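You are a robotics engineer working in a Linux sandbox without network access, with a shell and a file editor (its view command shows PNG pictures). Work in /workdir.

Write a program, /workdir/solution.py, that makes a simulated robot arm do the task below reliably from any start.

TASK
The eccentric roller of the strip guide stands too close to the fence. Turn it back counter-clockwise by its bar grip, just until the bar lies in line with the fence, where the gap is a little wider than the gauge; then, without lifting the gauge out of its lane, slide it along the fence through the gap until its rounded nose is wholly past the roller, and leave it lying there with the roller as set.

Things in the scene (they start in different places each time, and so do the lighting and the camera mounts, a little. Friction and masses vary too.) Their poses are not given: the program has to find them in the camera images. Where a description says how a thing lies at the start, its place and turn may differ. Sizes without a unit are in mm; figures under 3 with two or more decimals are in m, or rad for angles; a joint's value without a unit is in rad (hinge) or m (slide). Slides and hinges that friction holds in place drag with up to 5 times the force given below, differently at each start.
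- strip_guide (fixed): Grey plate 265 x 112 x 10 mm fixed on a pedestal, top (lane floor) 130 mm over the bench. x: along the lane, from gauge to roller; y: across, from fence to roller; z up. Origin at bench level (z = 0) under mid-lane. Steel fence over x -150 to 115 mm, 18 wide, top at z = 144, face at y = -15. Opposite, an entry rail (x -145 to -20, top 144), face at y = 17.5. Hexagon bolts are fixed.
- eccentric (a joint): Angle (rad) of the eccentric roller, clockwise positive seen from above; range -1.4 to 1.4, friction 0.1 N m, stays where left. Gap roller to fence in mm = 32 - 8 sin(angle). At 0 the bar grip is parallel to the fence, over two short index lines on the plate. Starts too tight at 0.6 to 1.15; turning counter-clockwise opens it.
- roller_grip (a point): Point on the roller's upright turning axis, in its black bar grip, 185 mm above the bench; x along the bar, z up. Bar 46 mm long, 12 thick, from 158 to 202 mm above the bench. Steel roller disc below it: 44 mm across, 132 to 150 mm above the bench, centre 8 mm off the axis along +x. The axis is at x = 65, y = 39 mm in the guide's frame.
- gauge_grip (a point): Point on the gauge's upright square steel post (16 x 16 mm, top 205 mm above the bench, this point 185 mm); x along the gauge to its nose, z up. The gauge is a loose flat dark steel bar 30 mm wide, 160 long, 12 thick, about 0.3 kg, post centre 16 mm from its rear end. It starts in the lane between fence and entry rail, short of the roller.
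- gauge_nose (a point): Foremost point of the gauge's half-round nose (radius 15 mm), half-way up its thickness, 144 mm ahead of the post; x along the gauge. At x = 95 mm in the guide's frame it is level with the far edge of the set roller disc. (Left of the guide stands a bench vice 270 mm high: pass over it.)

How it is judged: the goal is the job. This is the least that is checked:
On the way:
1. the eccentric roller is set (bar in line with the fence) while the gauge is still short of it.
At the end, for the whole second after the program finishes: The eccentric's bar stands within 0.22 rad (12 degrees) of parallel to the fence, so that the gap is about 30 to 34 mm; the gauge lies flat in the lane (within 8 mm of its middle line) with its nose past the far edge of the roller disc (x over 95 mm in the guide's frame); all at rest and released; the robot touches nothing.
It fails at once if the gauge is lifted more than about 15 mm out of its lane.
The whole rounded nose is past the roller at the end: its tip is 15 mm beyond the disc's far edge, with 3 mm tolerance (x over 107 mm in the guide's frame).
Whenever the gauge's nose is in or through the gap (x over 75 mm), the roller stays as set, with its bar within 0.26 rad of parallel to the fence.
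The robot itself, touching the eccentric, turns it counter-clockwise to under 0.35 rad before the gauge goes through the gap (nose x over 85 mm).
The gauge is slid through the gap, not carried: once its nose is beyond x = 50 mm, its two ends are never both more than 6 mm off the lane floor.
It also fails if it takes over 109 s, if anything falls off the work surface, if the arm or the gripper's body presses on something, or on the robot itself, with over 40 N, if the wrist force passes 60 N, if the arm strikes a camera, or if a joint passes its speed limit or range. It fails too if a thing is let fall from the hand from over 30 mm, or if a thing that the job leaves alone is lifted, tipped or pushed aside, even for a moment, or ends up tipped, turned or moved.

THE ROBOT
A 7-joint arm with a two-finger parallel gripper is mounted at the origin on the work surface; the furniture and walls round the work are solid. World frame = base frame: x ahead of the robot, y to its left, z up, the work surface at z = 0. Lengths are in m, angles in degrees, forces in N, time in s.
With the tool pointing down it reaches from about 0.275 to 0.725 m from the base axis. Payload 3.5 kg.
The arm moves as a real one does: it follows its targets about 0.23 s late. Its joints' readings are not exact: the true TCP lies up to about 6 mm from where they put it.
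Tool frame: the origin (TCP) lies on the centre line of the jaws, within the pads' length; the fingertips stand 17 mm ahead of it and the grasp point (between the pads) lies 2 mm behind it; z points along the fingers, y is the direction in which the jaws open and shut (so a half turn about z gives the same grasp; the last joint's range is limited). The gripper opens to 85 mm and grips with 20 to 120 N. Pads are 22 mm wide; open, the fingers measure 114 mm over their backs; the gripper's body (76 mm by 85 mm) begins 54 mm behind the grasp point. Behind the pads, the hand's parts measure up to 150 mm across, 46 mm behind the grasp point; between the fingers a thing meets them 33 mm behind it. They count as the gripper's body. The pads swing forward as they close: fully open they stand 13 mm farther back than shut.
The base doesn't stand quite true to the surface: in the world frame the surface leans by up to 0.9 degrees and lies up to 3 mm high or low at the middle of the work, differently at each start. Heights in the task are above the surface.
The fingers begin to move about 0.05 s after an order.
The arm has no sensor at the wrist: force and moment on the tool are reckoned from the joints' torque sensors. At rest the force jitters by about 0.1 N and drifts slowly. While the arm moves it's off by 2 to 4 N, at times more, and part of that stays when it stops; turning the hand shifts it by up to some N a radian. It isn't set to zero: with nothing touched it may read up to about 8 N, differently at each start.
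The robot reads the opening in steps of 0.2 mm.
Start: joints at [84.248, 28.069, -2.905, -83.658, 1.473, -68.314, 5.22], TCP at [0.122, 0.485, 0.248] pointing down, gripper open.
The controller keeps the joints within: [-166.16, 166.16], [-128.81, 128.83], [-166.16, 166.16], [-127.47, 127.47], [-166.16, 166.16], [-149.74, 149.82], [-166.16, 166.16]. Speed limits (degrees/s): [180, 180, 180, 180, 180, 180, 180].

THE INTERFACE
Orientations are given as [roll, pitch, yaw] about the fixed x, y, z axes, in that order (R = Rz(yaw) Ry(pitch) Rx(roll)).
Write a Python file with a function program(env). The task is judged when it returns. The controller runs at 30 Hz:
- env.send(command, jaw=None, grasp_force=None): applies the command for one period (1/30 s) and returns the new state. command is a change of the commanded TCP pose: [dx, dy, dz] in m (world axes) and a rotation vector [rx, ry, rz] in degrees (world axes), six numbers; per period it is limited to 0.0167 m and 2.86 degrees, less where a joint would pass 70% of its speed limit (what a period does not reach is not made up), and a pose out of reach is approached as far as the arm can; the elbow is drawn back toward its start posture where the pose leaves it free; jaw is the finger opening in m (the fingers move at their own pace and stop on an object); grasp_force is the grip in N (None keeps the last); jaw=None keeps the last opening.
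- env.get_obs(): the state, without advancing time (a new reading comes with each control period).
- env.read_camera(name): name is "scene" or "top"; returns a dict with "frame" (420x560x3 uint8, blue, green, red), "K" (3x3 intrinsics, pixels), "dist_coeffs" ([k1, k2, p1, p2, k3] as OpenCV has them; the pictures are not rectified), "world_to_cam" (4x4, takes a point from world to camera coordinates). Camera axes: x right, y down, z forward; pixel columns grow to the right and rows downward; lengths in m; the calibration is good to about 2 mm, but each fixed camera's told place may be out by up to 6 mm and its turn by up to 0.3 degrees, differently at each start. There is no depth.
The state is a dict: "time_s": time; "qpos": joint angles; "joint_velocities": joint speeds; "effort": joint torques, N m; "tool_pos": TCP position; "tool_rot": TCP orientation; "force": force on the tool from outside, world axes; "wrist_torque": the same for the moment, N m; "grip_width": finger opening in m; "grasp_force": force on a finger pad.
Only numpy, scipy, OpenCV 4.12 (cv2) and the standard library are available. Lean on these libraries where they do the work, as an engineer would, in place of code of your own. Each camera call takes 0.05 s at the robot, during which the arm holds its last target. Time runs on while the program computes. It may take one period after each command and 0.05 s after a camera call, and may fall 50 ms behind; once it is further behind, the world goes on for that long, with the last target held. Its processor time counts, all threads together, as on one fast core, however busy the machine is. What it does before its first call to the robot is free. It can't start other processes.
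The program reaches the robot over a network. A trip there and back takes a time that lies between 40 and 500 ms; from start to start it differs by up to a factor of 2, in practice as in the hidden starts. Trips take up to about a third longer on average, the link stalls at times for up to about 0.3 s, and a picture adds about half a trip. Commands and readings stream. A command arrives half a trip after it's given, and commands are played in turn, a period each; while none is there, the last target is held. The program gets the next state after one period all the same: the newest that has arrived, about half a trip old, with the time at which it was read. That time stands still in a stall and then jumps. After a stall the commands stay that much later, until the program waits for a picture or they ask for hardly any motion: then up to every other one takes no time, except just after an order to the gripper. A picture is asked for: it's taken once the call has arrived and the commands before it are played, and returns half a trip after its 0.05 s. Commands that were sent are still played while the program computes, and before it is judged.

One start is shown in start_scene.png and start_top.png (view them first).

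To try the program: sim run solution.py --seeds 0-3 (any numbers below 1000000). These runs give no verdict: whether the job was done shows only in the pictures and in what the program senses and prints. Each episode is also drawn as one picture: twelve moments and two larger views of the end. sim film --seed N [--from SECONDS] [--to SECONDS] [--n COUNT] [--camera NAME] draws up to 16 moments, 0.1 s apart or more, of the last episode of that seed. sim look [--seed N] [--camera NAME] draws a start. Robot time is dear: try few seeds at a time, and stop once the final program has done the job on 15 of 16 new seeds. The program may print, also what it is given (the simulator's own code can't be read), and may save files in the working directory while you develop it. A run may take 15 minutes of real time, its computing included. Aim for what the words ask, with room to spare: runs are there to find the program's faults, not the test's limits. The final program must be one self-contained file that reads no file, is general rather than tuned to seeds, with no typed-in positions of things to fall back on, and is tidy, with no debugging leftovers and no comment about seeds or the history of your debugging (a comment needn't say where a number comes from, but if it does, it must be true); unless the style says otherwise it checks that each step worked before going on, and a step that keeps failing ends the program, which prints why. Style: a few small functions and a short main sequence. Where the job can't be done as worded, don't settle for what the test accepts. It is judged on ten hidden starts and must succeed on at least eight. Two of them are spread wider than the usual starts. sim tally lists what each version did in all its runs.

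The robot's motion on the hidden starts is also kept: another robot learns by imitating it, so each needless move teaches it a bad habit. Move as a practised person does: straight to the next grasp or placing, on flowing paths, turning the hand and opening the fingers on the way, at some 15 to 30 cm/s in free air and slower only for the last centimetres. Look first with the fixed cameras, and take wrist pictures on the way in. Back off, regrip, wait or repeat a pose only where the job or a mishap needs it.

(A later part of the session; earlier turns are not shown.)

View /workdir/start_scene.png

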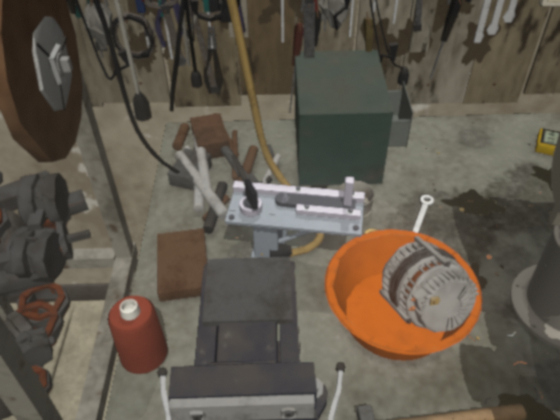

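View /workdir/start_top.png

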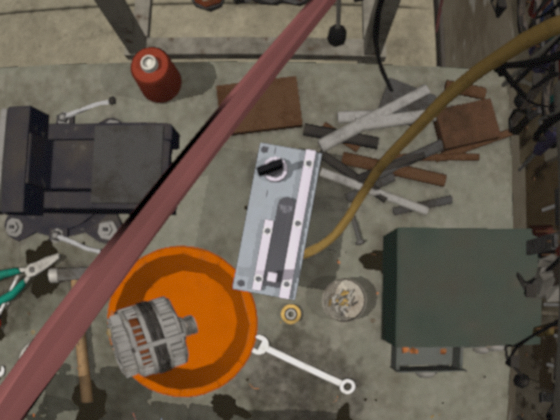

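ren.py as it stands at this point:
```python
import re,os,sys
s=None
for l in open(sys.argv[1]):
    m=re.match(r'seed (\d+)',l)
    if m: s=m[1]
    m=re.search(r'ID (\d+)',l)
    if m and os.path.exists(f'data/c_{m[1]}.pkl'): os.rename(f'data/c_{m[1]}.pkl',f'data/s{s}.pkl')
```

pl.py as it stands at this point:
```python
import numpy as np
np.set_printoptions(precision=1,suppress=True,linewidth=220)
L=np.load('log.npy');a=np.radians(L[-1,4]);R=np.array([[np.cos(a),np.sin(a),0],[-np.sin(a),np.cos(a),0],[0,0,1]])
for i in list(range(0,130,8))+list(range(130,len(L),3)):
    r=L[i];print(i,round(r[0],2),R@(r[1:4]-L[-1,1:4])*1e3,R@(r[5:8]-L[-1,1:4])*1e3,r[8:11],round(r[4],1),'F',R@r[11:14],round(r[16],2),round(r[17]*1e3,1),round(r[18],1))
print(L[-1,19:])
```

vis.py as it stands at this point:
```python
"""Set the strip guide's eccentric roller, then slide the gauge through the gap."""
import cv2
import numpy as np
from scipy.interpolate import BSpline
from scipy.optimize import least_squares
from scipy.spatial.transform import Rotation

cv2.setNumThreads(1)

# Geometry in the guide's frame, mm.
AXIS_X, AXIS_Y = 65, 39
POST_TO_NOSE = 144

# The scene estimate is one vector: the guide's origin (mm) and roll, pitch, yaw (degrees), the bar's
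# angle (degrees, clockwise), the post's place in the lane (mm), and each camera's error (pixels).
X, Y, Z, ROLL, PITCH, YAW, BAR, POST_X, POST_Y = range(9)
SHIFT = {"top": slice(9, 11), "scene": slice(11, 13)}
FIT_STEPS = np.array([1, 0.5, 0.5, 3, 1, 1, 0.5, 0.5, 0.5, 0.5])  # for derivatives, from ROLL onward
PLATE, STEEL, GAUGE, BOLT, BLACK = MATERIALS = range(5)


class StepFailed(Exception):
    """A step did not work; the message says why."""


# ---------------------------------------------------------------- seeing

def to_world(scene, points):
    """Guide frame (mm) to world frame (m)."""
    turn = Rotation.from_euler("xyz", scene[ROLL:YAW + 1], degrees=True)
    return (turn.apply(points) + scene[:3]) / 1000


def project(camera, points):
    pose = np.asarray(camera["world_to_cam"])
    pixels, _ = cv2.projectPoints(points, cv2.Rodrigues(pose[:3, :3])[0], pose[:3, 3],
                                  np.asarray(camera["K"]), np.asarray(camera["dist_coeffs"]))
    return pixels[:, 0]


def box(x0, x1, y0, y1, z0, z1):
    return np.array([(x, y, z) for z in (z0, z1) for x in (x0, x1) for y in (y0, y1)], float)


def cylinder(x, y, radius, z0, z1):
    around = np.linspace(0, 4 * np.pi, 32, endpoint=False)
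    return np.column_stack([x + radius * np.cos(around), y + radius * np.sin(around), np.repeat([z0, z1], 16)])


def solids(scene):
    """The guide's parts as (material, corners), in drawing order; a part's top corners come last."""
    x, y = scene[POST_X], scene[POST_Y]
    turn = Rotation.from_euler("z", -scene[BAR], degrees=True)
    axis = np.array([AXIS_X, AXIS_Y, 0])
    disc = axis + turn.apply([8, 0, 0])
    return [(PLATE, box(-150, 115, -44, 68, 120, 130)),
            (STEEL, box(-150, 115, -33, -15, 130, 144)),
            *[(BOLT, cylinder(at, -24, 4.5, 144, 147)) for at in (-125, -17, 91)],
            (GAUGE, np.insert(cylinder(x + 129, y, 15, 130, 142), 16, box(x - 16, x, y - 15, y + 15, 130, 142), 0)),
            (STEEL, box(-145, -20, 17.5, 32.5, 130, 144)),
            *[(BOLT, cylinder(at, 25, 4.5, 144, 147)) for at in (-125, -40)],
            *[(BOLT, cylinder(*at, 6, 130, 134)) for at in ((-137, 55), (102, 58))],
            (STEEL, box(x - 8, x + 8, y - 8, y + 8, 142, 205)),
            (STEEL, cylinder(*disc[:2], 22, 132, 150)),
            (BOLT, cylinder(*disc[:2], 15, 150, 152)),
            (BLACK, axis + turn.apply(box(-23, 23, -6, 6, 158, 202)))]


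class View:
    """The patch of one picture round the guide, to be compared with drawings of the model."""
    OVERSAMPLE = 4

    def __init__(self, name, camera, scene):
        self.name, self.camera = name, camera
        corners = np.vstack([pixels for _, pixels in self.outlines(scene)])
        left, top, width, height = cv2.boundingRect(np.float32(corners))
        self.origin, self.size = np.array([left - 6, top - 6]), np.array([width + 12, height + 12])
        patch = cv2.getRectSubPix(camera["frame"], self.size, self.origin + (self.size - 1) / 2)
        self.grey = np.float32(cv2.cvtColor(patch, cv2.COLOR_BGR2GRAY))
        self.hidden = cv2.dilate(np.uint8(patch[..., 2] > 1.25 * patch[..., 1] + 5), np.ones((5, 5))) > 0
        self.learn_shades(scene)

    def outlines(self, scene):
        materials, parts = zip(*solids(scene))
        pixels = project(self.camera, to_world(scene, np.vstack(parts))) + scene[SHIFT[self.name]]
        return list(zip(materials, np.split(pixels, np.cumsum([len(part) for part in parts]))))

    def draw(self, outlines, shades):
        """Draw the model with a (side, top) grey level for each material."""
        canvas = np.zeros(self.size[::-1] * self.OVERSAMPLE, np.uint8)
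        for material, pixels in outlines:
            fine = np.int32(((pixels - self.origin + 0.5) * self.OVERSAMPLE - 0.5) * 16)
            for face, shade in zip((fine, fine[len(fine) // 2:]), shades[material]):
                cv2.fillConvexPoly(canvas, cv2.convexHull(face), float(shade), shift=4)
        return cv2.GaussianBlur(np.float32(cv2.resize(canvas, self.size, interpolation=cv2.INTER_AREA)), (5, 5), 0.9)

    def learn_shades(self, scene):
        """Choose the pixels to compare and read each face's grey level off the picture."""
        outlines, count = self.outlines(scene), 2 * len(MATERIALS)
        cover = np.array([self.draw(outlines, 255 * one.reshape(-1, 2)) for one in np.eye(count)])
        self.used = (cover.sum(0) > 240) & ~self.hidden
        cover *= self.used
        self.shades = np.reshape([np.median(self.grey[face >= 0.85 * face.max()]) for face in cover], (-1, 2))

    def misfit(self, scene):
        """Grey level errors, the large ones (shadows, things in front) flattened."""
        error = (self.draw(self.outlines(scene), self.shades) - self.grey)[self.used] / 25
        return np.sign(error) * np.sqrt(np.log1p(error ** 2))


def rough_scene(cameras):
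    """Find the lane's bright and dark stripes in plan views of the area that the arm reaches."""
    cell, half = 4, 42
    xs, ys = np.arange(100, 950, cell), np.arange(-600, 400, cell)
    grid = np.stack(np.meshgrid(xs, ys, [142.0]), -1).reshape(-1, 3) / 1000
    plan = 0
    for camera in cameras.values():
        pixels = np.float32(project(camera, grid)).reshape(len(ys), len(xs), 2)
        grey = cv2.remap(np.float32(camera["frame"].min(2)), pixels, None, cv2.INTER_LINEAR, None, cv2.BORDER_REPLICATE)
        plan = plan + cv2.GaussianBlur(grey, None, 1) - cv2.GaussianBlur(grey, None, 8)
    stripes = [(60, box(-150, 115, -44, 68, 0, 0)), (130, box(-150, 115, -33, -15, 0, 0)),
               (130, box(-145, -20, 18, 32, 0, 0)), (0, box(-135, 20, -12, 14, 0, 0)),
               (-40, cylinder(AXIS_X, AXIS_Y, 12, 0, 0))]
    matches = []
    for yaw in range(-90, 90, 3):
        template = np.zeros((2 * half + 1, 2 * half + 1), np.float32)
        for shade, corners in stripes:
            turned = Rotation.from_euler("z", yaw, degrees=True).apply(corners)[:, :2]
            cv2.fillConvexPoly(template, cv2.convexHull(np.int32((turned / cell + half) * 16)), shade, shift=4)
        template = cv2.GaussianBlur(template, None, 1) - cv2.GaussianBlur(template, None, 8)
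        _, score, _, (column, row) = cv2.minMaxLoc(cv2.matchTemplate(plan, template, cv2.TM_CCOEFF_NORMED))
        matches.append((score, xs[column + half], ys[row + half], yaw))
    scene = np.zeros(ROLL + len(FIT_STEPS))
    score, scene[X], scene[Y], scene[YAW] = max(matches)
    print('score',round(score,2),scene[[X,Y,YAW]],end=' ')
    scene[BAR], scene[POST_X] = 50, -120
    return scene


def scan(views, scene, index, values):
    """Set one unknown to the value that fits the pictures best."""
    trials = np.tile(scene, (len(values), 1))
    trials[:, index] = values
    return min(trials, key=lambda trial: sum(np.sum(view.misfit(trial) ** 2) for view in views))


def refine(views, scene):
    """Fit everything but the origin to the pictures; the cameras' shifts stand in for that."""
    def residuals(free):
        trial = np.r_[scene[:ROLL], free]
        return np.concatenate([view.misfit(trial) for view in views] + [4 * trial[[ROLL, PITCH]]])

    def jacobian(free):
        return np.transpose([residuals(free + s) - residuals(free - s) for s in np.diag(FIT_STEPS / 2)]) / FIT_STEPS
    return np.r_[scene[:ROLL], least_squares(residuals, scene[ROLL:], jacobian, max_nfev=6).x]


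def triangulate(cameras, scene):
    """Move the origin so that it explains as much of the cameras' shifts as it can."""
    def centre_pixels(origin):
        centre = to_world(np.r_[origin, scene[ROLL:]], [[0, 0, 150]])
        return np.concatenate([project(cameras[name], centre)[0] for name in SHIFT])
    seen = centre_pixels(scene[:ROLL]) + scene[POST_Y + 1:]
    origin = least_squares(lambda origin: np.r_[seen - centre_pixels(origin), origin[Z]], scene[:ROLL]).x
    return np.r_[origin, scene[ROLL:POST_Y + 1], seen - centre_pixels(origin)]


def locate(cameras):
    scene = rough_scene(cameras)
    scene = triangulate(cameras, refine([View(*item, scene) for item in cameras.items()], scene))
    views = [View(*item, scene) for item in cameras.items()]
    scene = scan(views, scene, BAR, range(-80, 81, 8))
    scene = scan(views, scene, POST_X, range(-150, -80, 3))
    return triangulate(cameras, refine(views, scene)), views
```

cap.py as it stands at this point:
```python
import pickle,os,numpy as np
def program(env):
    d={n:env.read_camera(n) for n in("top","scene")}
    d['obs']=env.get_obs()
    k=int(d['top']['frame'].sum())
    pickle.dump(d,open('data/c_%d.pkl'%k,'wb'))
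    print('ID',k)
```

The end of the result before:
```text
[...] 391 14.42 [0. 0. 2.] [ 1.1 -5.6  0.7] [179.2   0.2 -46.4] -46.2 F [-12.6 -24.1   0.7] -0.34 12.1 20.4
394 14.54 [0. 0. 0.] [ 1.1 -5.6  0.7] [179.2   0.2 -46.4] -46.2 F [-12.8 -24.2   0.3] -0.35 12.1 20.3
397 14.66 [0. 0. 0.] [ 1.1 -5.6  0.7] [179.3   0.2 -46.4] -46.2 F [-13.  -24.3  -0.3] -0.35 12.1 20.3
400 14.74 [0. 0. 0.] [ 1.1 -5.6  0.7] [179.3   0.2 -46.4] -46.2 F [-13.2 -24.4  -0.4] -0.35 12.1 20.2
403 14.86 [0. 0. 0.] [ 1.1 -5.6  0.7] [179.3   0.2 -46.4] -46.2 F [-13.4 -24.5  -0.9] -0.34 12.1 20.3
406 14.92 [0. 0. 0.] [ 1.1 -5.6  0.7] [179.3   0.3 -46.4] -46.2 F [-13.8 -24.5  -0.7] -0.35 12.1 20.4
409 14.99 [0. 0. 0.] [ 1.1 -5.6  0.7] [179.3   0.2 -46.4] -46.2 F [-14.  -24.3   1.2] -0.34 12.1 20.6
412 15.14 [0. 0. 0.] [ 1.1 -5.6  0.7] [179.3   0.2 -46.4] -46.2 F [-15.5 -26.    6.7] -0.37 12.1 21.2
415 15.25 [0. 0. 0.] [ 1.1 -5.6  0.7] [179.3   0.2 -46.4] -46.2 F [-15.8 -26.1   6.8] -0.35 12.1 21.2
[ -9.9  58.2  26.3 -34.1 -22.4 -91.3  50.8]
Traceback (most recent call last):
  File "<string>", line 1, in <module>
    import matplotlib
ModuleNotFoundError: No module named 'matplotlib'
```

```bash
cd /workdir; python3 - <<'E'
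s=open('vis.py').read()
s=s.replace("""    print('score',round(score,2),scene[[X,Y,YAW]],end=' ')
    scene[BAR], scene[POST_X] = 50, -120
""","""    if score < 0.35:
        raise StepFailed("the strip guide is not to be seen")
    scene[BAR], scene[POST_X] = 50, -120  # for the first drawing only; both are searched for next
""")
s=s.replace("""POST_TO_NOSE = 144
""","""GRIP_Z = 185
POST_TO_NOSE = 144
NOSE_PAST, NOSE_GOAL = 110, 116

# Hand and motion: m, s, degrees, N.
PERIOD = 1 / 30
BAR_THICKNESS, POST_THICKNESS, OPENING = 0.012, 0.016, 0.05
BAR_TOLERANCE = 7
ATTEMPTS = 3
UP = np.array([0, 0, 1, 0])
""")
s=s[:s.index("def locate")]+'''def find_moving_parts(views, scene):
    scene = scan(views, scene, BAR, np.arange(-80, 81, 2))
    return scan(views, scene, POST_X, np.arange(-150, 10, 1.5))


def survey(env):
    """Find the guide, the bar's angle and the gauge with both cameras."""
    cameras = {name: env.read_camera(name) for name in SHIFT}
    scene = rough_scene(cameras)
    scene = triangulate(cameras, refine([View(*item, scene) for item in cameras.items()], scene))
    views = [View(*item, scene) for item in cameras.items()]
    return triangulate(cameras, refine(views, find_moving_parts(views, scene)))


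def look_again(env, scene):
    """Update the bar and the gauge from the slanting camera, which sees in under the hand."""
    return find_moving_parts([View("scene", env.read_camera("scene"), scene)], scene)


# ---------------------------------------------------------------- moving

def heading(yaw):
    return np.array([np.cos(np.radians(yaw)), np.sin(np.radians(yaw)), 0, 0])


def ease(seconds):
    """Progress from 0 to 1, one value a period, with a gentle start and stop."""
    return (1 - np.cos(np.linspace(0, np.pi, int(seconds / PERIOD) + 1))) / 2


class Hand:
    """The gripper, pointing down. Poses are [x, y, z, yaw]."""

    def __init__(self, env):
        self.env, self.state = env, env.get_obs()
        self.target = self.pose
        self.offset = np.zeros(4)  # where the arm feels things, less where the cameras see them

    @property
    def pose(self):
        return np.r_[self.state["tool_pos"], self.state["tool_rot"][2]]

    def pose_at(self, scene, x, y, turn=0):
        """The pose for gripping at a place on the guide."""
        return np.r_[to_world(scene, [x, y, GRIP_Z]), scene[YAW] + turn] + self.offset

    def step(self, target, jaw=None, force=None):
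        change, self.target = target - self.target, target
        self.state = self.env.send([*change[:3], 0, 0, change[3]], jaw=jaw, grasp_force=force)

    def given_way(self):
        """The target, drawn sideways toward where a gripped thing holds the springy arm."""
        pull = self.pose - self.target
        if abs(pull[2]) > 0.006:  # a late reading, from the way down
            return self.target
        return self.target + 0.3 * (pull - np.clip(pull, -0.001, 0.001)) * [1, 1, 0, 0]

    def glide(self, controls, speed, jaw=None):
        """Follow a Bezier curve at about the given mean speed; stop if the hand meets something."""
        points = np.vstack([self.target, *controls])
        path = BSpline(np.repeat([0, 1], len(points)), points, len(points) - 1)(np.linspace(0, 1, 200))
        along = np.r_[0, np.cumsum(np.linalg.norm(np.diff(path[:, :3], axis=0), axis=1))]
        for pose in make_interp_spline(along / along[-1], path, k=1)(ease(0.4 + along[-1] / speed)):
            self.step(pose, jaw)
            if np.linalg.norm(self.state["force"]) > 35:
                self.release()
                raise StepFailed("the hand met an obstacle")

    def grip(self, thickness, force):
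        """Close softly, centring on the thing, then tighten. Returns whether it is held."""
        for jaw in OPENING * np.exp(-np.arange(0, 4, PERIOD) / 0.8):
            self.step(self.given_way(), jaw, 20)
            if abs(self.state["grip_width"] - thickness) < 0.003 and self.state["grasp_force"] > 12:
                self.step(self.given_way(), 0, force)
                return True
        self.release()
        return False

    def release(self):
        for _ in range(int(3 / PERIOD)):
            self.step(self.target, OPENING)
            if self.state["grip_width"] > 0.022 and self.state["grasp_force"] < 2:
                return
        raise StepFailed("the fingers do not come free")


# ---------------------------------------------------------------- the job

def turn_bar(hand, scene):
    """Turn the gripped bar into line with the fence, and learn from it where its axis really is."""
    goal, felt = hand.pose_at(scene, AXIS_X, AXIS_Y), []
    start = hand.target[3]
    for share in np.r_[ease(0.5 + abs(goal[3] - start) / 50), np.ones(10)]:
        hand.step(np.r_[hand.given_way()[:3], start + share * (goal[3] - start)])
        felt.append(hand.pose)
    # At every angle the axis lies midway between the pads.
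    across = np.array([heading(pose[3] + 90) for pose in felt])
    hand.offset += np.linalg.lstsq(across, np.sum(across * (felt - goal), axis=1), rcond=0.1)[0]


def set_roller(env, hand, scene):
    """Set the roller, and check it once the open hand has gone on to the gauge's post."""
    for _ in range(ATTEMPTS):
        bar = hand.pose_at(scene, AXIS_X, AXIS_Y, -scene[BAR])
        hand.glide([0.8 * hand.target + 0.2 * bar + 0.13 * UP, bar + 0.16 * UP, bar + 0.12 * UP, bar], 0.23, OPENING)
        if not hand.grip(BAR_THICKNESS, 80):
            hand.glide([hand.target + 0.08 * UP], 0.2)
            scene = look_again(env, scene)
            continue
        turn_bar(hand, scene)
        hand.release()
        # The jaws now open across the lane, so they pass off the bar and round the post on the level.
        post, ahead = hand.pose_at(scene, scene[POST_X], scene[POST_Y]), heading(scene[YAW])
        hand.glide([hand.target - 0.09 * ahead, post + 0.09 * ahead, post], 0.2)
        scene = look_again(env, scene)
        if abs(scene[BAR]) < BAR_TOLERANCE:
            return scene
    raise StepFailed("the bar could not be gripped and set in line with the fence")


def slide_gauge(env, hand, scene):
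    """With the open hand round the post: slide the gauge through, let go, rise and check."""
    for attempt in range(ATTEMPTS):
        if attempt:
            post = hand.pose_at(scene, scene[POST_X], scene[POST_Y])
            hand.glide([post + 0.06 * UP, post + 0.05 * UP, post], 0.15)
        if hand.grip(POST_THICKNESS, 30):
            # Leaning a little on the fence and the floor keeps the gauge flat and off the roller.
            hand.glide([hand.pose_at(scene, NOSE_GOAL - POST_TO_NOSE, -1, -0.5) - 0.001 * UP], 0.08)
            hand.settle()
            hand.release()
        hand.glide([hand.target + 0.08 * UP], 0.2)
        scene = look_again(env, scene)
        if abs(scene[BAR]) > BAR_TOLERANCE:
            raise StepFailed("the roller did not stay as set")
        if scene[POST_X] + POST_TO_NOSE > NOSE_PAST:
            return scene
    raise StepFailed("the gauge could not be slid past the roller")


def program(env):
    try:
        scene = survey(env)
        hand = Hand(env)
        scene = set_roller(env, hand, scene)
        scene = slide_gauge(env, hand, scene)
        print(f"Done: bar {scene[BAR]:.0f} degrees off the fence, nose at x = {scene[POST_X] + POST_TO_NOSE:.0f} mm.")
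    except StepFailed as reason:
        print(f"Stopped: {reason}.")
'''
s=s.replace("import BSpline","import BSpline, make_interp_spline")
s=s.replace('''    def release(self):''','''    def settle(self):
        """Let the arm catch up with its target."""
        for _ in range(LAG_PERIODS):
            self.step(self.target)

    def release(self):''').replace("np.ones(10)","np.ones(LAG_PERIODS)").replace("PERIOD = 1 / 30\n","PERIOD = 1 / 30\nLAG_PERIODS = 9\n")
open('solution.py','w').write(s)
E
cat > wrap.txt <<'E'

import pickle
_p=program
def program(env):
    global survey,turn_bar
    np.set_printoptions(precision=1,suppress=True,linewidth=200)
    L=[];C=[];D={}
    class W:
        cur=None
        def get_obs(s):
            o=env.get_obs();s.cur=np.r_[o['tool_pos'],o['tool_rot'][2]];return o
        def read_camera(s,n):
            c=env.read_camera(n);C.append(c);return c
        def send(s,c,jaw=None,grasp_force=None):
            o=env.send(c,jaw=jaw,grasp_force=grasp_force);s.cur=s.cur+np.r_[c[:3],c[5]]
            L.append(np.r_[o['time_s'],s.cur,o['tool_pos'],o['tool_rot'],o['force'],o['wrist_torque'],o['grip_width'],o['grasp_force'],o['qpos']]);return o
    _s,_t=survey,turn_bar
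    def survey(e):
        D['sc']=_s(e);print(D['sc']);return D['sc']
    def turn_bar(h,s):
        _t(h,s);D['off']=h.offset.copy();print('offset',h.offset*1e3)
    _p(W())
    survey,turn_bar=_s,_t
    C.append(env.read_camera('top'))
    k=int(C[0]['frame'].sum());print('ID',k)
    pickle.dump(dict(L=np.array(L),C=C,**D),open('data/c_%d.pkl'%k,'wb'))
E
sed -i 's#data/s{s}#data/r{s}#' ren.py
cat > dbg.sh <<'E'
cat solution.py wrap.txt > dbg.py; sim run dbg.py --seeds $1 > log; python3 ren.py log; cat log
E
cat > pl.py <<'E'
import numpy as np,pickle,sys
from scipy.spatial.transform import Rotation as Ro
np.set_printoptions(precision=1,suppress=True,linewidth=220)
d=pickle.load(open(f'data/r{sys.argv[1]}.pkl','rb'));L=d['L'];sc=d['sc'];R=Ro.from_euler('xyz',sc[3:6],degrees=True).inv()
g=lambda p:R.apply((p-d['off'][:3])*1e3-sc[:3])
for i in range(125,len(L),4):
    r=L[i];print(round(r[0],2),g(r[1:4]),g(r[5:8]),np.array([r[4],r[10]])-sc[5],'F',R.apply(r[11:14]),round(r[16],2),round(r[17]*1e3,1),round(r[18]))
E
sh dbg.sh 0-1; python3 pl.py 1
```

```text
seed 0: ran (30.74 s, 0.97 s of it while the program computed)
  peaks (forces smoothed over 0.04 s; joint_speed as a share of its limit): {'wrist_N': 15.04, 'joint_speed': 0.44}
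  printed:
    [ 555.8 -240.5    0.2    0.1    0.7  -14.4   54.1 -112.4   -0.3   -0.1   -2.4    2.9   -0.2]
    offset [ 2.3 -4.   0.   0. ]
    Stopped: the bar could not be gripped and set in line with the fence.
    ID 63453202
seed 1: ran (31.81 s, 1.04 s of it while the program computed)
  peaks (forces smoothed over 0.04 s; joint_speed as a share of its limit): {'wrist_N': 30.97, 'joint_speed': 0.41}
  printed:
    [ 652.4 -131.6   -0.3    0.3    0.7   10.    57.1 -122.6    0.1    0.4    2.    -2.2    0.4]
    offset [  2.8 -11.2   0.    0. ]
    Done: bar -2 degrees off the fence, nose at x = 123 mm.
    ID 60206695
seed 0 drawn, picture: /workdir/pics/film_17_0.png
seed 1 drawn, picture: /workdir/pics/film_17_1.png
2 run
5.82 [ 64.1  50.5 188.2] [ 56.3  63.4 248.9] [-57.1 -54.5] F [-8.5  1.2 -2. ] -0.61 50.0 0
5.95 [ 64.2  50.5 185.1] [ 60.6  54.3 232.9] [-57.1 -56.1] F [-9.   2.1  0.1] -0.65 50.0 0
6.09 [ 64.2  50.5 184.9] [ 61.8  51.9 212.9] [-57.1 -56.6] F [-7.1  2.  -1.1] -0.53 50.0 0
6.23 [ 64.2  50.5 184.9] [ 62.4  50.5 199.7] [-57.1 -56.9] F [-8.8  2.4 -1. ] -0.64 50.0 0
6.36 [ 64.2  50.5 184.9] [ 62.5  50.3 191. ] [-57.1 -57. ] F [-9.4  2.3 -1.5] -0.68 50.0 0
6.49 [ 64.   50.6 184.9] [ 63.1  50.1 187.4] [-57.1 -57. ] F [-8.4  1.6 -1.4] -0.62 47.6 0
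6.61 [ 64.   50.6 184.9] [ 64.1  50.5 187.3] [-57.1 -57. ] F [-8.   2.  -1.3] -0.59 41.0 0
6.73 [ 64.   50.6 184.9] [ 64.5  51.  187. ] [-57.1 -56.9] F [-8.2  2.1 -1.1] -0.61 34.9 0
6.9 [ 64.   50.6 184.9] [ 64.6  50.9 186.8] [-57.1 -56.9] F [-7.9  2.2 -1. ] -0.59 28.4 0
7.01 [ 64.   50.6 184.9] [ 63.6  50.2 186.9] [-57.1 -57. ] F [-11.1   0.9   1. ] -0.45 24.9 2
7.16 [ 64.   50.6 184.9] [ 62.   49.1 187.1] [-57.1 -57. ] F [-19.1  -0.6   3.3] -0.48 20.6 6
7.3 [ 63.   49.8 184.9] [ 60.7  48.2 187.2] [-57.1 -57.1] F [-25.1  -2.    4.2] -0.49 17.4 7
7.42 [ 61.9  49.  184.9] [ 59.8  47.6 187.2] [-57.1 -57.1] F [-27.6  -1.8   6. ] -0.45 15.3 9
7.57 [ 60.9  48.4 184.9] [ 59.3  47.3 187.2] [-57.1 -57.1] F [-30.2  -1.4   6.4] -0.38 13.1 18
7.69 [ 60.6  48.2 184.9] [ 59.3  47.4 187.2] [-56.6 -57.1] F [-29.6  -1.1   6.5] -0.37 12.8 19
7.82 [ 60.5  48.2 184.9] [ 59.3  47.4 187.2] [-54.3 -57. ] F [-27.3  -0.5   6.7] -0.38 12.8 18
7.95 [ 60.5  48.2 184.9] [ 59.5  47.5 187.4] [-50.3 -57. ] F [-23.3  -0.7   5.7] -0.41 11.1 78
8.1 [ 60.5  48.2 184.9] [ 59.4  47.5 187.4] [-44.9 -56.9] F [-18.8   0.6   5.4] -0.46 11.1 78
8.22 [ 60.5  48.2 184.9] [ 59.3  47.6 187.4] [-38.4 -56.6] F [-16.9   1.3   4.4] -0.55 11.1 76
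8.36 [ 60.4  48.2 184.9] [ 59.2  47.5 187.4] [-31.3 -55.1] F [-18.    1.1   5.1] -1.14 11.0 77
8.48 [ 60.2  48.2 184.9] [ 58.8  47.3 187.4] [-24.  -52.4] F [-19.3   1.9   4.7] -1.1 11.0 77
8.61 [ 59.8  47.9 184.9] [ 58.2  46.7 187.4] [-17. -48.] F [-21.6   1.5   5.1] -1.06 11.0 77
8.77 [ 59.1  47.3 184.9] [ 57.3  45.8 187.4] [-10.7 -41.1] F [-23.5  -0.1   4.6] -0.95 11.0 77
8.9 [ 58.4  46.4 184.9] [ 56.6  44.9 187.4] [ -5.7 -34.5] F [-27.1  -3.4   5.4] -1.1 11.0 77
9.03 [ 57.7  45.4 184.9] [ 56.   43.8 187.4] [ -2.1 -27.5] F [-27.   -6.2   2.9] -1.01 11.0 77
9.14 [ 57.1  44.4 184.9] [ 55.6  42.8 187.4] [ -0.2 -21.9] F [-26.8  -9.4   3.5] -1.06 11.0 77
9.29 [ 56.7  43.3 184.9] [ 55.1  41.5 187.4] [ -0.  -14.6] F [-24.5  -9.    1. ] -0.82 11.0 77
9.43 [ 56.3  42.2 184.9] [ 54.9  40.5 187.4] [-0.  -8.8] F [-21.3 -12.7  -0.9] -0.92 11.0 77
9.54 [ 56.1  41.4 184.9] [ 54.8  39.8 187.4] [-0.  -5.4] F [-18.5 -12.2  -1.1] -0.82 11.0 77
9.69 [ 56.1  41.4 184.9] [ 54.7  39.2 187.4] [-0.  -2.3] F [-14.9 -11.6  -0.9] -0.77 11.0 77
9.83 [ 56.1  41.4 184.9] [ 54.7  39.  187.4] [-0. -1.] F [-15.7  -9.9  -0.5] -0.81 11.0 78
9.96 [ 56.1  41.4 184.9] [ 54.8  38.9 187.4] [-0.  -0.4] F [-12.9 -11.  -12.3] -0.51 11.6 39
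10.09 [ 56.1  41.4 184.9] [ 57.1  42.9 187.2] [-0.   0.2] F [-6.  -2.8 -0.9] -0.46 30.5 0
10.21 [ 51.3  41.4 184.8] [ 56.5  40.7 187.5] [-0.   0.1] F [-5.1 -4.1 -1.5] -0.41 48.0 0
10.32 [ 37.6  40.8 184.7] [ 57.1  41.  188.4] [0.  0.1] F [-5.5 -3.7 -1.4] -0.42 50.0 0
10.48 [ 16.3  38.1 184.6] [ 56.8  41.7 187.2] [-0.   0.2] F [-5.  -3.6 -0.9] -0.4 50.0 0
10.59 [ -9.6  31.  184.7] [ 56.7  41.9 186.8] [-0.   0.2] F [-4.7 -3.5 -0.7] -0.39 50.0 0
10.76 [-36.6  19.2 185. ] [ 53.4  42.1 184.6] [-0.   0.1] F [-3.9 -4.6 -1.6] -0.44 50.0 0
10.89 [-63.6   8.3 185.3] [ 44.   43.7 184.6] [0.  0.4] F [-2.7 -2.9 -1.4] -0.35 50.0 0
11.01 [-88.6   2.5 185.3] [ 29.6  41.8 185.5] [0.  0.5] F [-3.5 -3.  -1.8] -0.34 50.0 0
11.15 [-108.2    0.5  185.2] [  5.9  36.4 186.3] [-0.   0.6] F [-4.3 -3.8 -2.1] -0.45 50.0 0
11.28 [-119.9    0.1  185. ] [-19.9  26.6 187.1] [0.  0.5] F [-5.2 -4.4 -2. ] -0.47 50.0 0
12.08 [-98.1   5.2 185.3] [-120.1    1.2  187. ] [0.  0.2] F [-4.9 -4.6 -1.2] -0.48 50.0 0
12.22 [-114.4    2.6  185.1] [-121.2    0.9  186.7] [0.  0.2] F [-4.7 -4.2 -1.5] -0.43 50.0 0
12.35 [-118.9    1.8  185. ] [-121.7    0.7  186.8] [0.  0.2] F [-4.9 -4.3 -1.1] -0.45 50.0 0
12.46 [-120.2    1.6  185. ] [-121.8    0.6  186.8] [0.  0.2] F [-5.4 -4.2 -1. ] -0.45 50.0 0
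12.59 [-120.4    1.4  185. ] [-117.1    0.9  187.6] [0. 0.] F [-5.3 -2.8 -0.6] -0.4 42.5 0
12.69 [-118.8    1.2  185. ] [-118.3    1.2  187.2] [0.  0.2] F [-5.4 -2.8  0.1] -0.36 37.5 0
12.88 [-121.6    1.3  185. ] [-125.7    0.2  186.5] [0.  0.1] F [-5.5 -2.8 -1.6] -0.32 29.5 0
13.02 [-124.3    1.1  185. ] [-126.9    0.3  186.9] [0.  0.2] F [-5.1 -3.5 -1.4] -0.39 25.1 0
13.15 [-125.7    1.1  185. ] [-127.5    0.3  187. ] [0.  0.2] F [-5.3 -3.5 -1.4] -0.4 21.1 0
13.29 [-126.1    1.1  185. ] [-127.3    0.3  187.4] [0.  0.2] F [-4.8 -3.1 -1.2] -0.36 17.8 0
13.38 [-126.4    1.1  184.9] [-127.9    0.1  187.5] [0.  0.2] F [-4.6 -2.8  0.8] -0.33 15.9 8
13.54 [-126.5    1.   184.9] [-129.    -0.   187.5] [-0.   0.2] F [-1.1 -0.1  9.2] -0.36 15.8 21
13.64 [-124.     0.9  184.9] [-130.3   -0.   187.5] [-0.   0.2] F [-1.6 -0.4  8.8] -0.39 15.8 21
13.82 [-118.3    0.8  184.9] [-131.4   -0.   187.5] [-0.   0.2] F [-1.2  0.2 11.3] -0.33 15.6 32
13.94 [-109.8    0.6  184.8] [-131.9   -0.   187.5] [-0.1  0.2] F [-1.6  0.1  5.9] -0.31 15.6 31
14.09 [-99.1   0.4 184.7] [-132.4   -0.   187.5] [-0.1  0.2] F [-2.2 -0.5  4.7] -0.3 15.6 31
14.19 [-86.9   0.2 184.6] [-132.4   -0.   187.5] [-0.2  0.2] F [-6.4  0.3  5.7] -0.3 15.6 31
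14.35 [-74.1  -0.1 184.4] [-129.1   -0.2  187.5] [-0.3  0. ] F [-10.5   2.2   7.9] -0.46 15.6 31
14.48 [-61.4  -0.3 184.3] [-122.2   -0.2  187.5] [-0.3 -0.1] F [-12.2   2.5   8.2] -0.51 15.6 31
14.62 [-49.9  -0.6 184.2] [-111.9   -0.3  187.5] [-0.4 -0.1] F [-11.3   4.2  11.2] -0.41 15.6 32
14.74 [-40.2  -0.8 184.1] [-102.    -0.3  187.6] [-0.4 -0.1] F [-11.7   4.   14.1] -0.49 15.6 32
14.89 [-33.1  -0.9 184. ] [-88.   -0.3 187.6] [-0.5 -0.2] F [-13.5   6.4  16.1] -0.4 15.6 32
14.96 [-28.9  -1.  184. ] [-81.6  -0.3 187.6] [-0.5 -0.2] F [-14.    6.1  18.1] -0.46 15.6 33
15.14 [-28.  -1. 184.] [-64.9  -0.4 187.6] [-0.5 -0.2] F [-14.7   5.6  21.7] -0.57 15.6 33
15.26 [-28.  -1. 184.] [-55.5  -0.4 187.6] [-0.5 -0.2] F [-14.    7.7  20.9] -0.42 15.6 33
15.41 [-28.  -1. 184.] [-45.8  -0.4 187.6] [-0.5 -0.3] F [-14.7   8.4  24.1] -0.4 15.6 33
15.52 [-28.  -1. 184.] [-40.6  -0.4 187.6] [-0.5 -0.3] F [-15.    8.1  24.9] -0.45 15.6 34
15.69 [-28.  -1. 184.] [-37.2  -0.4 187.6] [-0.5 -0.3] F [-15.9   8.2  24.6] -0.45 15.6 34
15.78 [-28.  -1. 184.] [-36.7  -0.4 187.6] [-0.5 -0.3] F [-16.3   8.6  23.9] -0.44 15.6 34
15.96 [-28.   -1.  184.3] [-37.1  -2.1 184.6] [-0.5 -0.4] F [-7.5 -3.2 -2. ] -0.39 35.0 0
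16.09 [-28.1  -1.  192.3] [-36.2  -1.8 184.8] [-0.5 -0.3] F [-8.1 -3.9 -1.6] -0.49 50.0 0
16.22 [-28.3  -0.9 208.7] [-35.6  -1.7 185.3] [-0.5 -0.3] F [-8.  -3.5 -1.4] -0.49 50.0 0
16.29 [-28.5  -0.7 229.2] [-35.7  -2.  185.3] [-0.5 -0.3] F [-8.1 -3.5 -1.6] -0.46 50.0 0
16.49 [-28.8  -0.6 248.3] [-35.7  -1.9 186. ] [-0.5 -0.3] F [-7.9 -3.7 -2. ] -0.45 50.0 0
16.62 [-28.9  -0.6 260.9] [-36.3  -1.4 191.5] [-0.5 -0.3] F [-7.  -2.2 -2.6] -0.35 50.0 0
17.37 [-29.   -0.5 264. ] [-36.6  -1.8 264. ] [-0.5 -0.3] F [-5.3 -2.6 -2.8] -0.33 50.0 0
17.52 [-30.2  -0.3 260. ] [-36.7  -1.7 264.9] [-0.4 -0.3] F [-5.5 -2.9 -2.6] -0.38 50.0 0
17.65 [-33.    0.1 248.5] [-36.6  -1.8 265.4] [-0.2 -0.3] F [-5.7 -2.7 -2.6] -0.35 50.0 0
17.72 [-34.5   0.3 231.7] [-36.6  -1.8 265.5] [-0.  -0.3] F [-5.7 -2.4 -2.8] -0.33 50.0 0
17.9 [-34.8   0.3 213.4] [-36.6  -1.8 265.7] [-0.  -0.3] F [-5.9 -2.2 -2.4] -0.31 50.0 0
18.03 [-34.6   0.2 197.5] [-36.7  -1.9 262.9] [-0.  -0.2] F [-6.  -1.8 -1.3] -0.3 50.0 0
18.18 [-34.5   0.1 187.4] [-39.6  -2.7 253.5] [-0.  -0.2] F [-5.5 -4.2  0. ] -0.43 50.0 0
18.3 [-34.5   0.1 185. ] [-41.   -2.  242.6] [ 0. -0.] F [-5.2 -4.2 -0.2] -0.47 50.0 0
18.42 [-34.5   0.1 185. ] [-41.6  -1.8 228.8] [0.  0.1] F [-6.7 -2.8 -0.6] -0.38 50.0 0
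18.58 [-34.5   0.1 185. ] [-42.2  -1.6 208.8] [0.  0.1] F [-5.6 -3.4 -2.1] -0.42 50.0 0
18.71 [-34.5   0.1 185. ] [-42.3  -1.3 195.8] [0.  0.1] F [-5.2 -4.  -1.3] -0.43 50.0 0
18.85 [-36.5  -0.  185. ] [-42.2  -1.2 189.5] [0.  0.2] F [-5.2 -4.3 -1.4] -0.47 43.2 0
18.95 [-39.8  -0.3 184.9] [-41.9  -1.3 188.4] [0.  0.2] F [-5.5 -4.9 -1.1] -0.53 38.0 0
19.12 [-40.4  -0.4 184.9] [-41.9  -1.2 187.5] [0.  0.2] F [-5.7 -5.  -0.9] -0.54 30.7 0
19.24 [-40.7  -0.4 184.9] [-42.   -1.2 187.1] [0.  0.2] F [-5.7 -5.1 -0.6] -0.55 26.4 0
19.32 [-40.8  -0.4 184.9] [-42.2  -1.1 186.7] [0.  0.2] F [-5.2 -5.1 -0.5] -0.54 23.7 0
19.52 [-42.6  -0.3 184.9] [-46.6  -1.  185.1] [0.  0.2] F [-5.1 -5.2 -1.6] -0.51 18.6 0
19.63 [-45.   -0.3 184.9] [-47.1  -0.9 186.2] [0.  0.2] F [-4.7 -3.6 -3. ] -0.5 16.3 1
19.78 [-45.4  -0.2 184.9] [-47.7  -0.7 186.2] [-0.   0.2] F [-5.2 -2.6 -3.9] -0.55 15.4 20
19.91 [-42.4  -0.3 184.7] [-48.1  -0.7 186.2] [-0.1  0.2] F [-5.  -2.  -4.4] -0.52 15.4 20
20.05 [-36.8  -0.6 184.4] [-49.4  -0.8 186.3] [-0.2  0.2] F [-5.1 -1.3 -4.9] -0.53 15.4 20
20.15 [-31.1  -0.9 184.2] [-51.2  -0.8 186.4] [-0.4  0.2] F [-4.8  0.1 -5.2] -0.44 15.1 31
20.3 [-28.1  -1.  184. ] [-52.4  -0.9 186.6] [-0.5  0.2] F [-5.   0.9 -5.7] -0.44 15.1 31
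20.43 [-28.  -1. 184.] [-52.2  -1.  186.8] [-0.5  0.1] F [-7.2  2.1 -6. ] -0.43 15.1 32
20.58 [-28.  -1. 184.] [-48.2  -1.1 187.1] [-0.5 -0.1] F [-8.4  2.4 -3.8] -0.46 15.1 32
20.71 [-28.  -1. 184.] [-42.9  -1.1 186.5] [-0.5 -0.2] F [-9.7  3.  -1.4] -0.46 15.1 32
20.82 [-28.  -1. 184.] [-39.4  -1.1 186.4] [-0.5 -0.3] F [-10.    3.7  -0.4] -0.46 15.1 32
20.97 [-28.  -1. 184.] [-37.7  -1.1 186.3] [-0.5 -0.3] F [-10.    4.3  -0.6] -0.41 15.1 32
21.09 [-28.  -1. 184.] [-37.1  -3.3 186.9] [-0.5 -0.4] F [-5.8 -4.5 -1.4] -0.55 23.4 0
21.25 [-28.  -1. 187.] [-35.9  -3.2 187. ] [-0.5 -0.4] F [-5.7 -4.1 -2. ] -0.52 47.1 0
21.37 [-28.2  -0.9 199.6] [-36.2  -3.2 186.1] [-0.5 -0.4] F [-6.2 -4.3 -1.5] -0.48 50.0 0
21.5 [-28.4  -0.8 218.8] [-35.9  -2.9 185.9] [-0.5 -0.4] F [-6.3 -3.9 -1. ] -0.45 50.0 0
21.61 [-28.7  -0.7 239.3] [-35.8  -2.8 185.9] [-0.5 -0.4] F [-5.8 -4.  -1. ] -0.44 50.0 0
21.78 [-28.9  -0.6 255.7] [-36.3  -2.  187.2] [-0.5 -0.3] F [-4.7 -4.  -2.1] -0.43 50.0 0
21.91 [-29.   -0.6 263.7] [-36.   -0.9 197. ] [-0.5 -0.2] F [-6.8 -3.2 -2.9] -0.42 50.0 0
22.72 [-29.7  -0.5 263.3] [-36.7  -1.7 264.8] [-0.5 -0.3] F [-5.8 -2.4 -1.8] -0.31 50.0 0
22.87 [-35.4  -0.2 257.3] [-36.6  -1.7 265.4] [-0.3 -0.3] F [-5.5 -2.5 -1.6] -0.34 50.0 0
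22.99 [-43.3   0.2 245.1] [-36.6  -1.8 265.6] [-0.1 -0.3] F [-5.7 -2.4 -1.5] -0.32 50.0 0
23.14 [-47.4   0.3 227.3] [-36.6  -1.8 265.7] [-0.  -0.3] F [-5.7 -2.1 -1.3] -0.32 50.0 0
23.24 [-48.2   0.3 208.9] [-36.6  -1.9 266. ] [-0.  -0.3] F [-5.4 -2.3 -1.2] -0.31 50.0 0
23.38 [-48.1   0.2 194.2] [-39.7  -1.6 261.7] [-0.  -0.2] F [-4.7 -2.9 -0.4] -0.37 50.0 0
23.54 [-48.    0.1 186.1] [-48.2  -2.7 250.4] [-0.  -0.1] F [-5.1 -1.9 -0.5] -0.25 50.0 0
23.65 [-48.    0.1 185. ] [-52.3  -2.6 238.5] [ 0. -0.] F [-5.2 -3.1 -0.5] -0.36 50.0 0
23.79 [-48.    0.1 185. ] [-54.5  -2.6 222.3] [0. 0.] F [-5.4 -3.6 -0.6] -0.41 50.0 0
23.93 [-48.    0.1 185. ] [-55.5  -2.4 205.2] [0.  0.1] F [-5.1 -3.  -1.5] -0.35 50.0 0
24.06 [-48.    0.1 185. ] [-55.8  -1.7 194.1] [0.  0.1] F [-6.4 -3.7 -2.9] -0.46 49.5 0
24.2 [-51.3  -0.3 185. ] [-55.5  -1.4 189.2] [0.  0.1] F [-6.6 -3.1 -0.9] -0.4 41.3 0
24.31 [-53.5  -0.5 184.9] [-55.3  -1.3 188.2] [0.  0.2] F [-6.9 -3.  -0.5] -0.4 36.2 0
24.48 [-54.   -0.5 184.9] [-55.4  -1.2 187.4] [0.  0.2] F [-6.9 -2.8 -0.8] -0.38 29.4 0
24.6 [-54.2  -0.5 184.9] [-55.5  -1.1 187. ] [0.  0.2] F [-6.3 -2.8 -0.8] -0.37 25.1 0
24.73 [-55.   -0.3 184.9] [-58.  -1. 185.] [0.  0.2] F [-6.3 -2.8 -1.1] -0.38 21.1 0
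24.88 [-57.5  -0.3 184.9] [-60.3  -1.2 185.6] [0.  0.2] F [-5.7 -3.4 -0.9] -0.4 17.8 0
25.01 [-58.9  -0.4 184.9] [-60.9  -1.4 186.6] [0.  0.2] F [-5.  -3.1 -1.6] -0.37 15.1 0
25.14 [-59.7  -0.5 184.9] [-61.5  -1.4 186.5] [0.  0.2] F [-4.8 -3.  -1.5] -0.35 12.8 0
25.27 [-60.4  -0.6 184.9] [-62.3  -1.4 186.5] [0.  0.2] F [-4.7 -2.6 -1.3] -0.31 10.8 0
25.36 [-61.3  -0.7 184.8] [-63.7  -1.5 186.5] [0.  0.2] F [-4.5 -2.4 -1.8] -0.3 9.6 0
25.48 [-62.9  -0.8 184.8] [-65.4  -1.7 186.7] [0.  0.2] F [-4.8 -2.6 -1.6] -0.32 8.3 0
25.67 [-64.5  -0.9 184.8] [-66.8  -1.7 186.7] [0.  0.2] F [-4.3 -2.8 -1.8] -0.33 6.6 0
25.79 [-65.6  -1.  184.8] [-67.6  -1.8 186.6] [0.  0.2] F [-4.1 -2.7 -1.6] -0.31 5.6 0
25.93 [-66.6  -1.  184.8] [-68.6  -1.9 186.6] [0.  0.2] F [-4.1 -2.3 -1.7] -0.29 4.6 0
26.06 [-67.6  -1.1 184.8] [-69.8  -2.  186.6] [0.  0.2] F [-3.7 -3.5 -2. ] -0.37 4.0 0
26.18 [-69.   -1.2 184.7] [-71.1  -2.1 186.6] [0.  0.2] F [-4.7 -2.9 -2.3] -0.33 3.5 0
26.34 [-70.3  -1.3 184.7] [-72.7  -2.2 186.6] [0.  0.2] F [-4.  -3.  -2.5] -0.32 2.8 0
26.48 [-71.4  -1.3 184.7] [-73.8  -2.2 186.6] [0.  0.2] F [-4.5 -3.4 -2.4] -0.38 2.5 0
26.58 [-72.6  -1.4 184.7] [-74.6  -2.3 186.5] [0.  0.2] F [-4.4 -3.6 -2.5] -0.39 2.2 0
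26.72 [-73.6  -1.5 184.7] [-75.9  -2.4 186.5] [0.  0.2] F [-4.5 -3.5 -2. ] -0.37 1.8 0
26.8 [-74.9  -1.6 184.7] [-76.7  -2.4 186.5] [0.  0.2] F [-4.6 -4.1 -1.7] -0.42 1.7 0
26.99 [-75.8  -1.6 184.7] [-78.5  -2.5 186.5] [0.  0.2] F [-4.8 -3.6 -2.5] -0.4 1.3 0
27.12 [-77.4  -1.7 184.6] [-79.5  -2.6 186.5] [0.  0.2] F [-4.5 -4.  -2.1] -0.44 1.2 0
27.23 [-78.4  -1.8 184.6] [-80.3  -2.6 186.5] [0.  0.2] F [-4.6 -4.3 -2.5] -0.44 1.0 0
27.4 [-79.3  -1.8 184.6] [-81.4  -2.7 186.4] [0.  0.2] F [-4.7 -3.6 -2.9] -0.39 0.8 0
27.53 [-80.4  -1.9 184.6] [-82.4  -2.8 186.5] [0.  0.2] F [-5.2 -3.8 -2.8] -0.44 0.7 0
27.64 [-80.9  -1.9 184.6] [-83.4  -2.8 186.4] [0.  0.2] F [-4.9 -3.6 -2.5] -0.4 0.7 0
27.79 [-80.9  -1.9 184.6] [-84.9  -2.9 186.5] [0.  0.2] F [-4.8 -3.3 -1.5] -0.37 0.5 0
27.92 [-80.9  -1.9 184.6] [-85.8  -3.  186.5] [0.  0.2] F [-4.7 -3.1 -2.2] -0.35 0.5 0
28.08 [-80.9  -1.9 184.6] [-87.   -3.1 186.4] [0.  0.2] F [-4.3 -3.4 -1.9] -0.35 0.3 0
28.18 [-80.9  -1.9 184.6] [-87.8  -3.1 186.4] [0.  0.2] F [-4.1 -3.3 -2.1] -0.35 12.4 0
28.33 [-80.9  -1.9 184.9] [-88.3  -3.2 186.4] [0.  0.2] F [-3.8 -3.5 -2.2] -0.36 36.2 0
28.47 [-81.   -1.9 192.9] [-88.5  -3.3 186.4] [0.  0.2] F [-3.8 -3.7 -2. ] -0.39 50.0 0
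28.59 [-81.2  -1.8 209.3] [-88.5  -3.4 186.4] [0.  0.1] F [-3.9 -3.7 -2.1] -0.38 50.0 0
28.73 [-81.5  -1.7 229.8] [-88.6  -3.4 186.4] [0.  0.1] F [-3.9 -3.6 -2.4] -0.37 50.0 0
28.87 [-81.7  -1.6 249. ] [-88.7  -3.5 186.4] [0.  0.1] F [-3.9 -3.7 -2.5] -0.38 50.0 0
29.0 [-81.9  -1.5 261.6] [-90.3  -3.  189.3] [0.  0.1] F [-4.  -2.8 -3.1] -0.31 50.0 0
```

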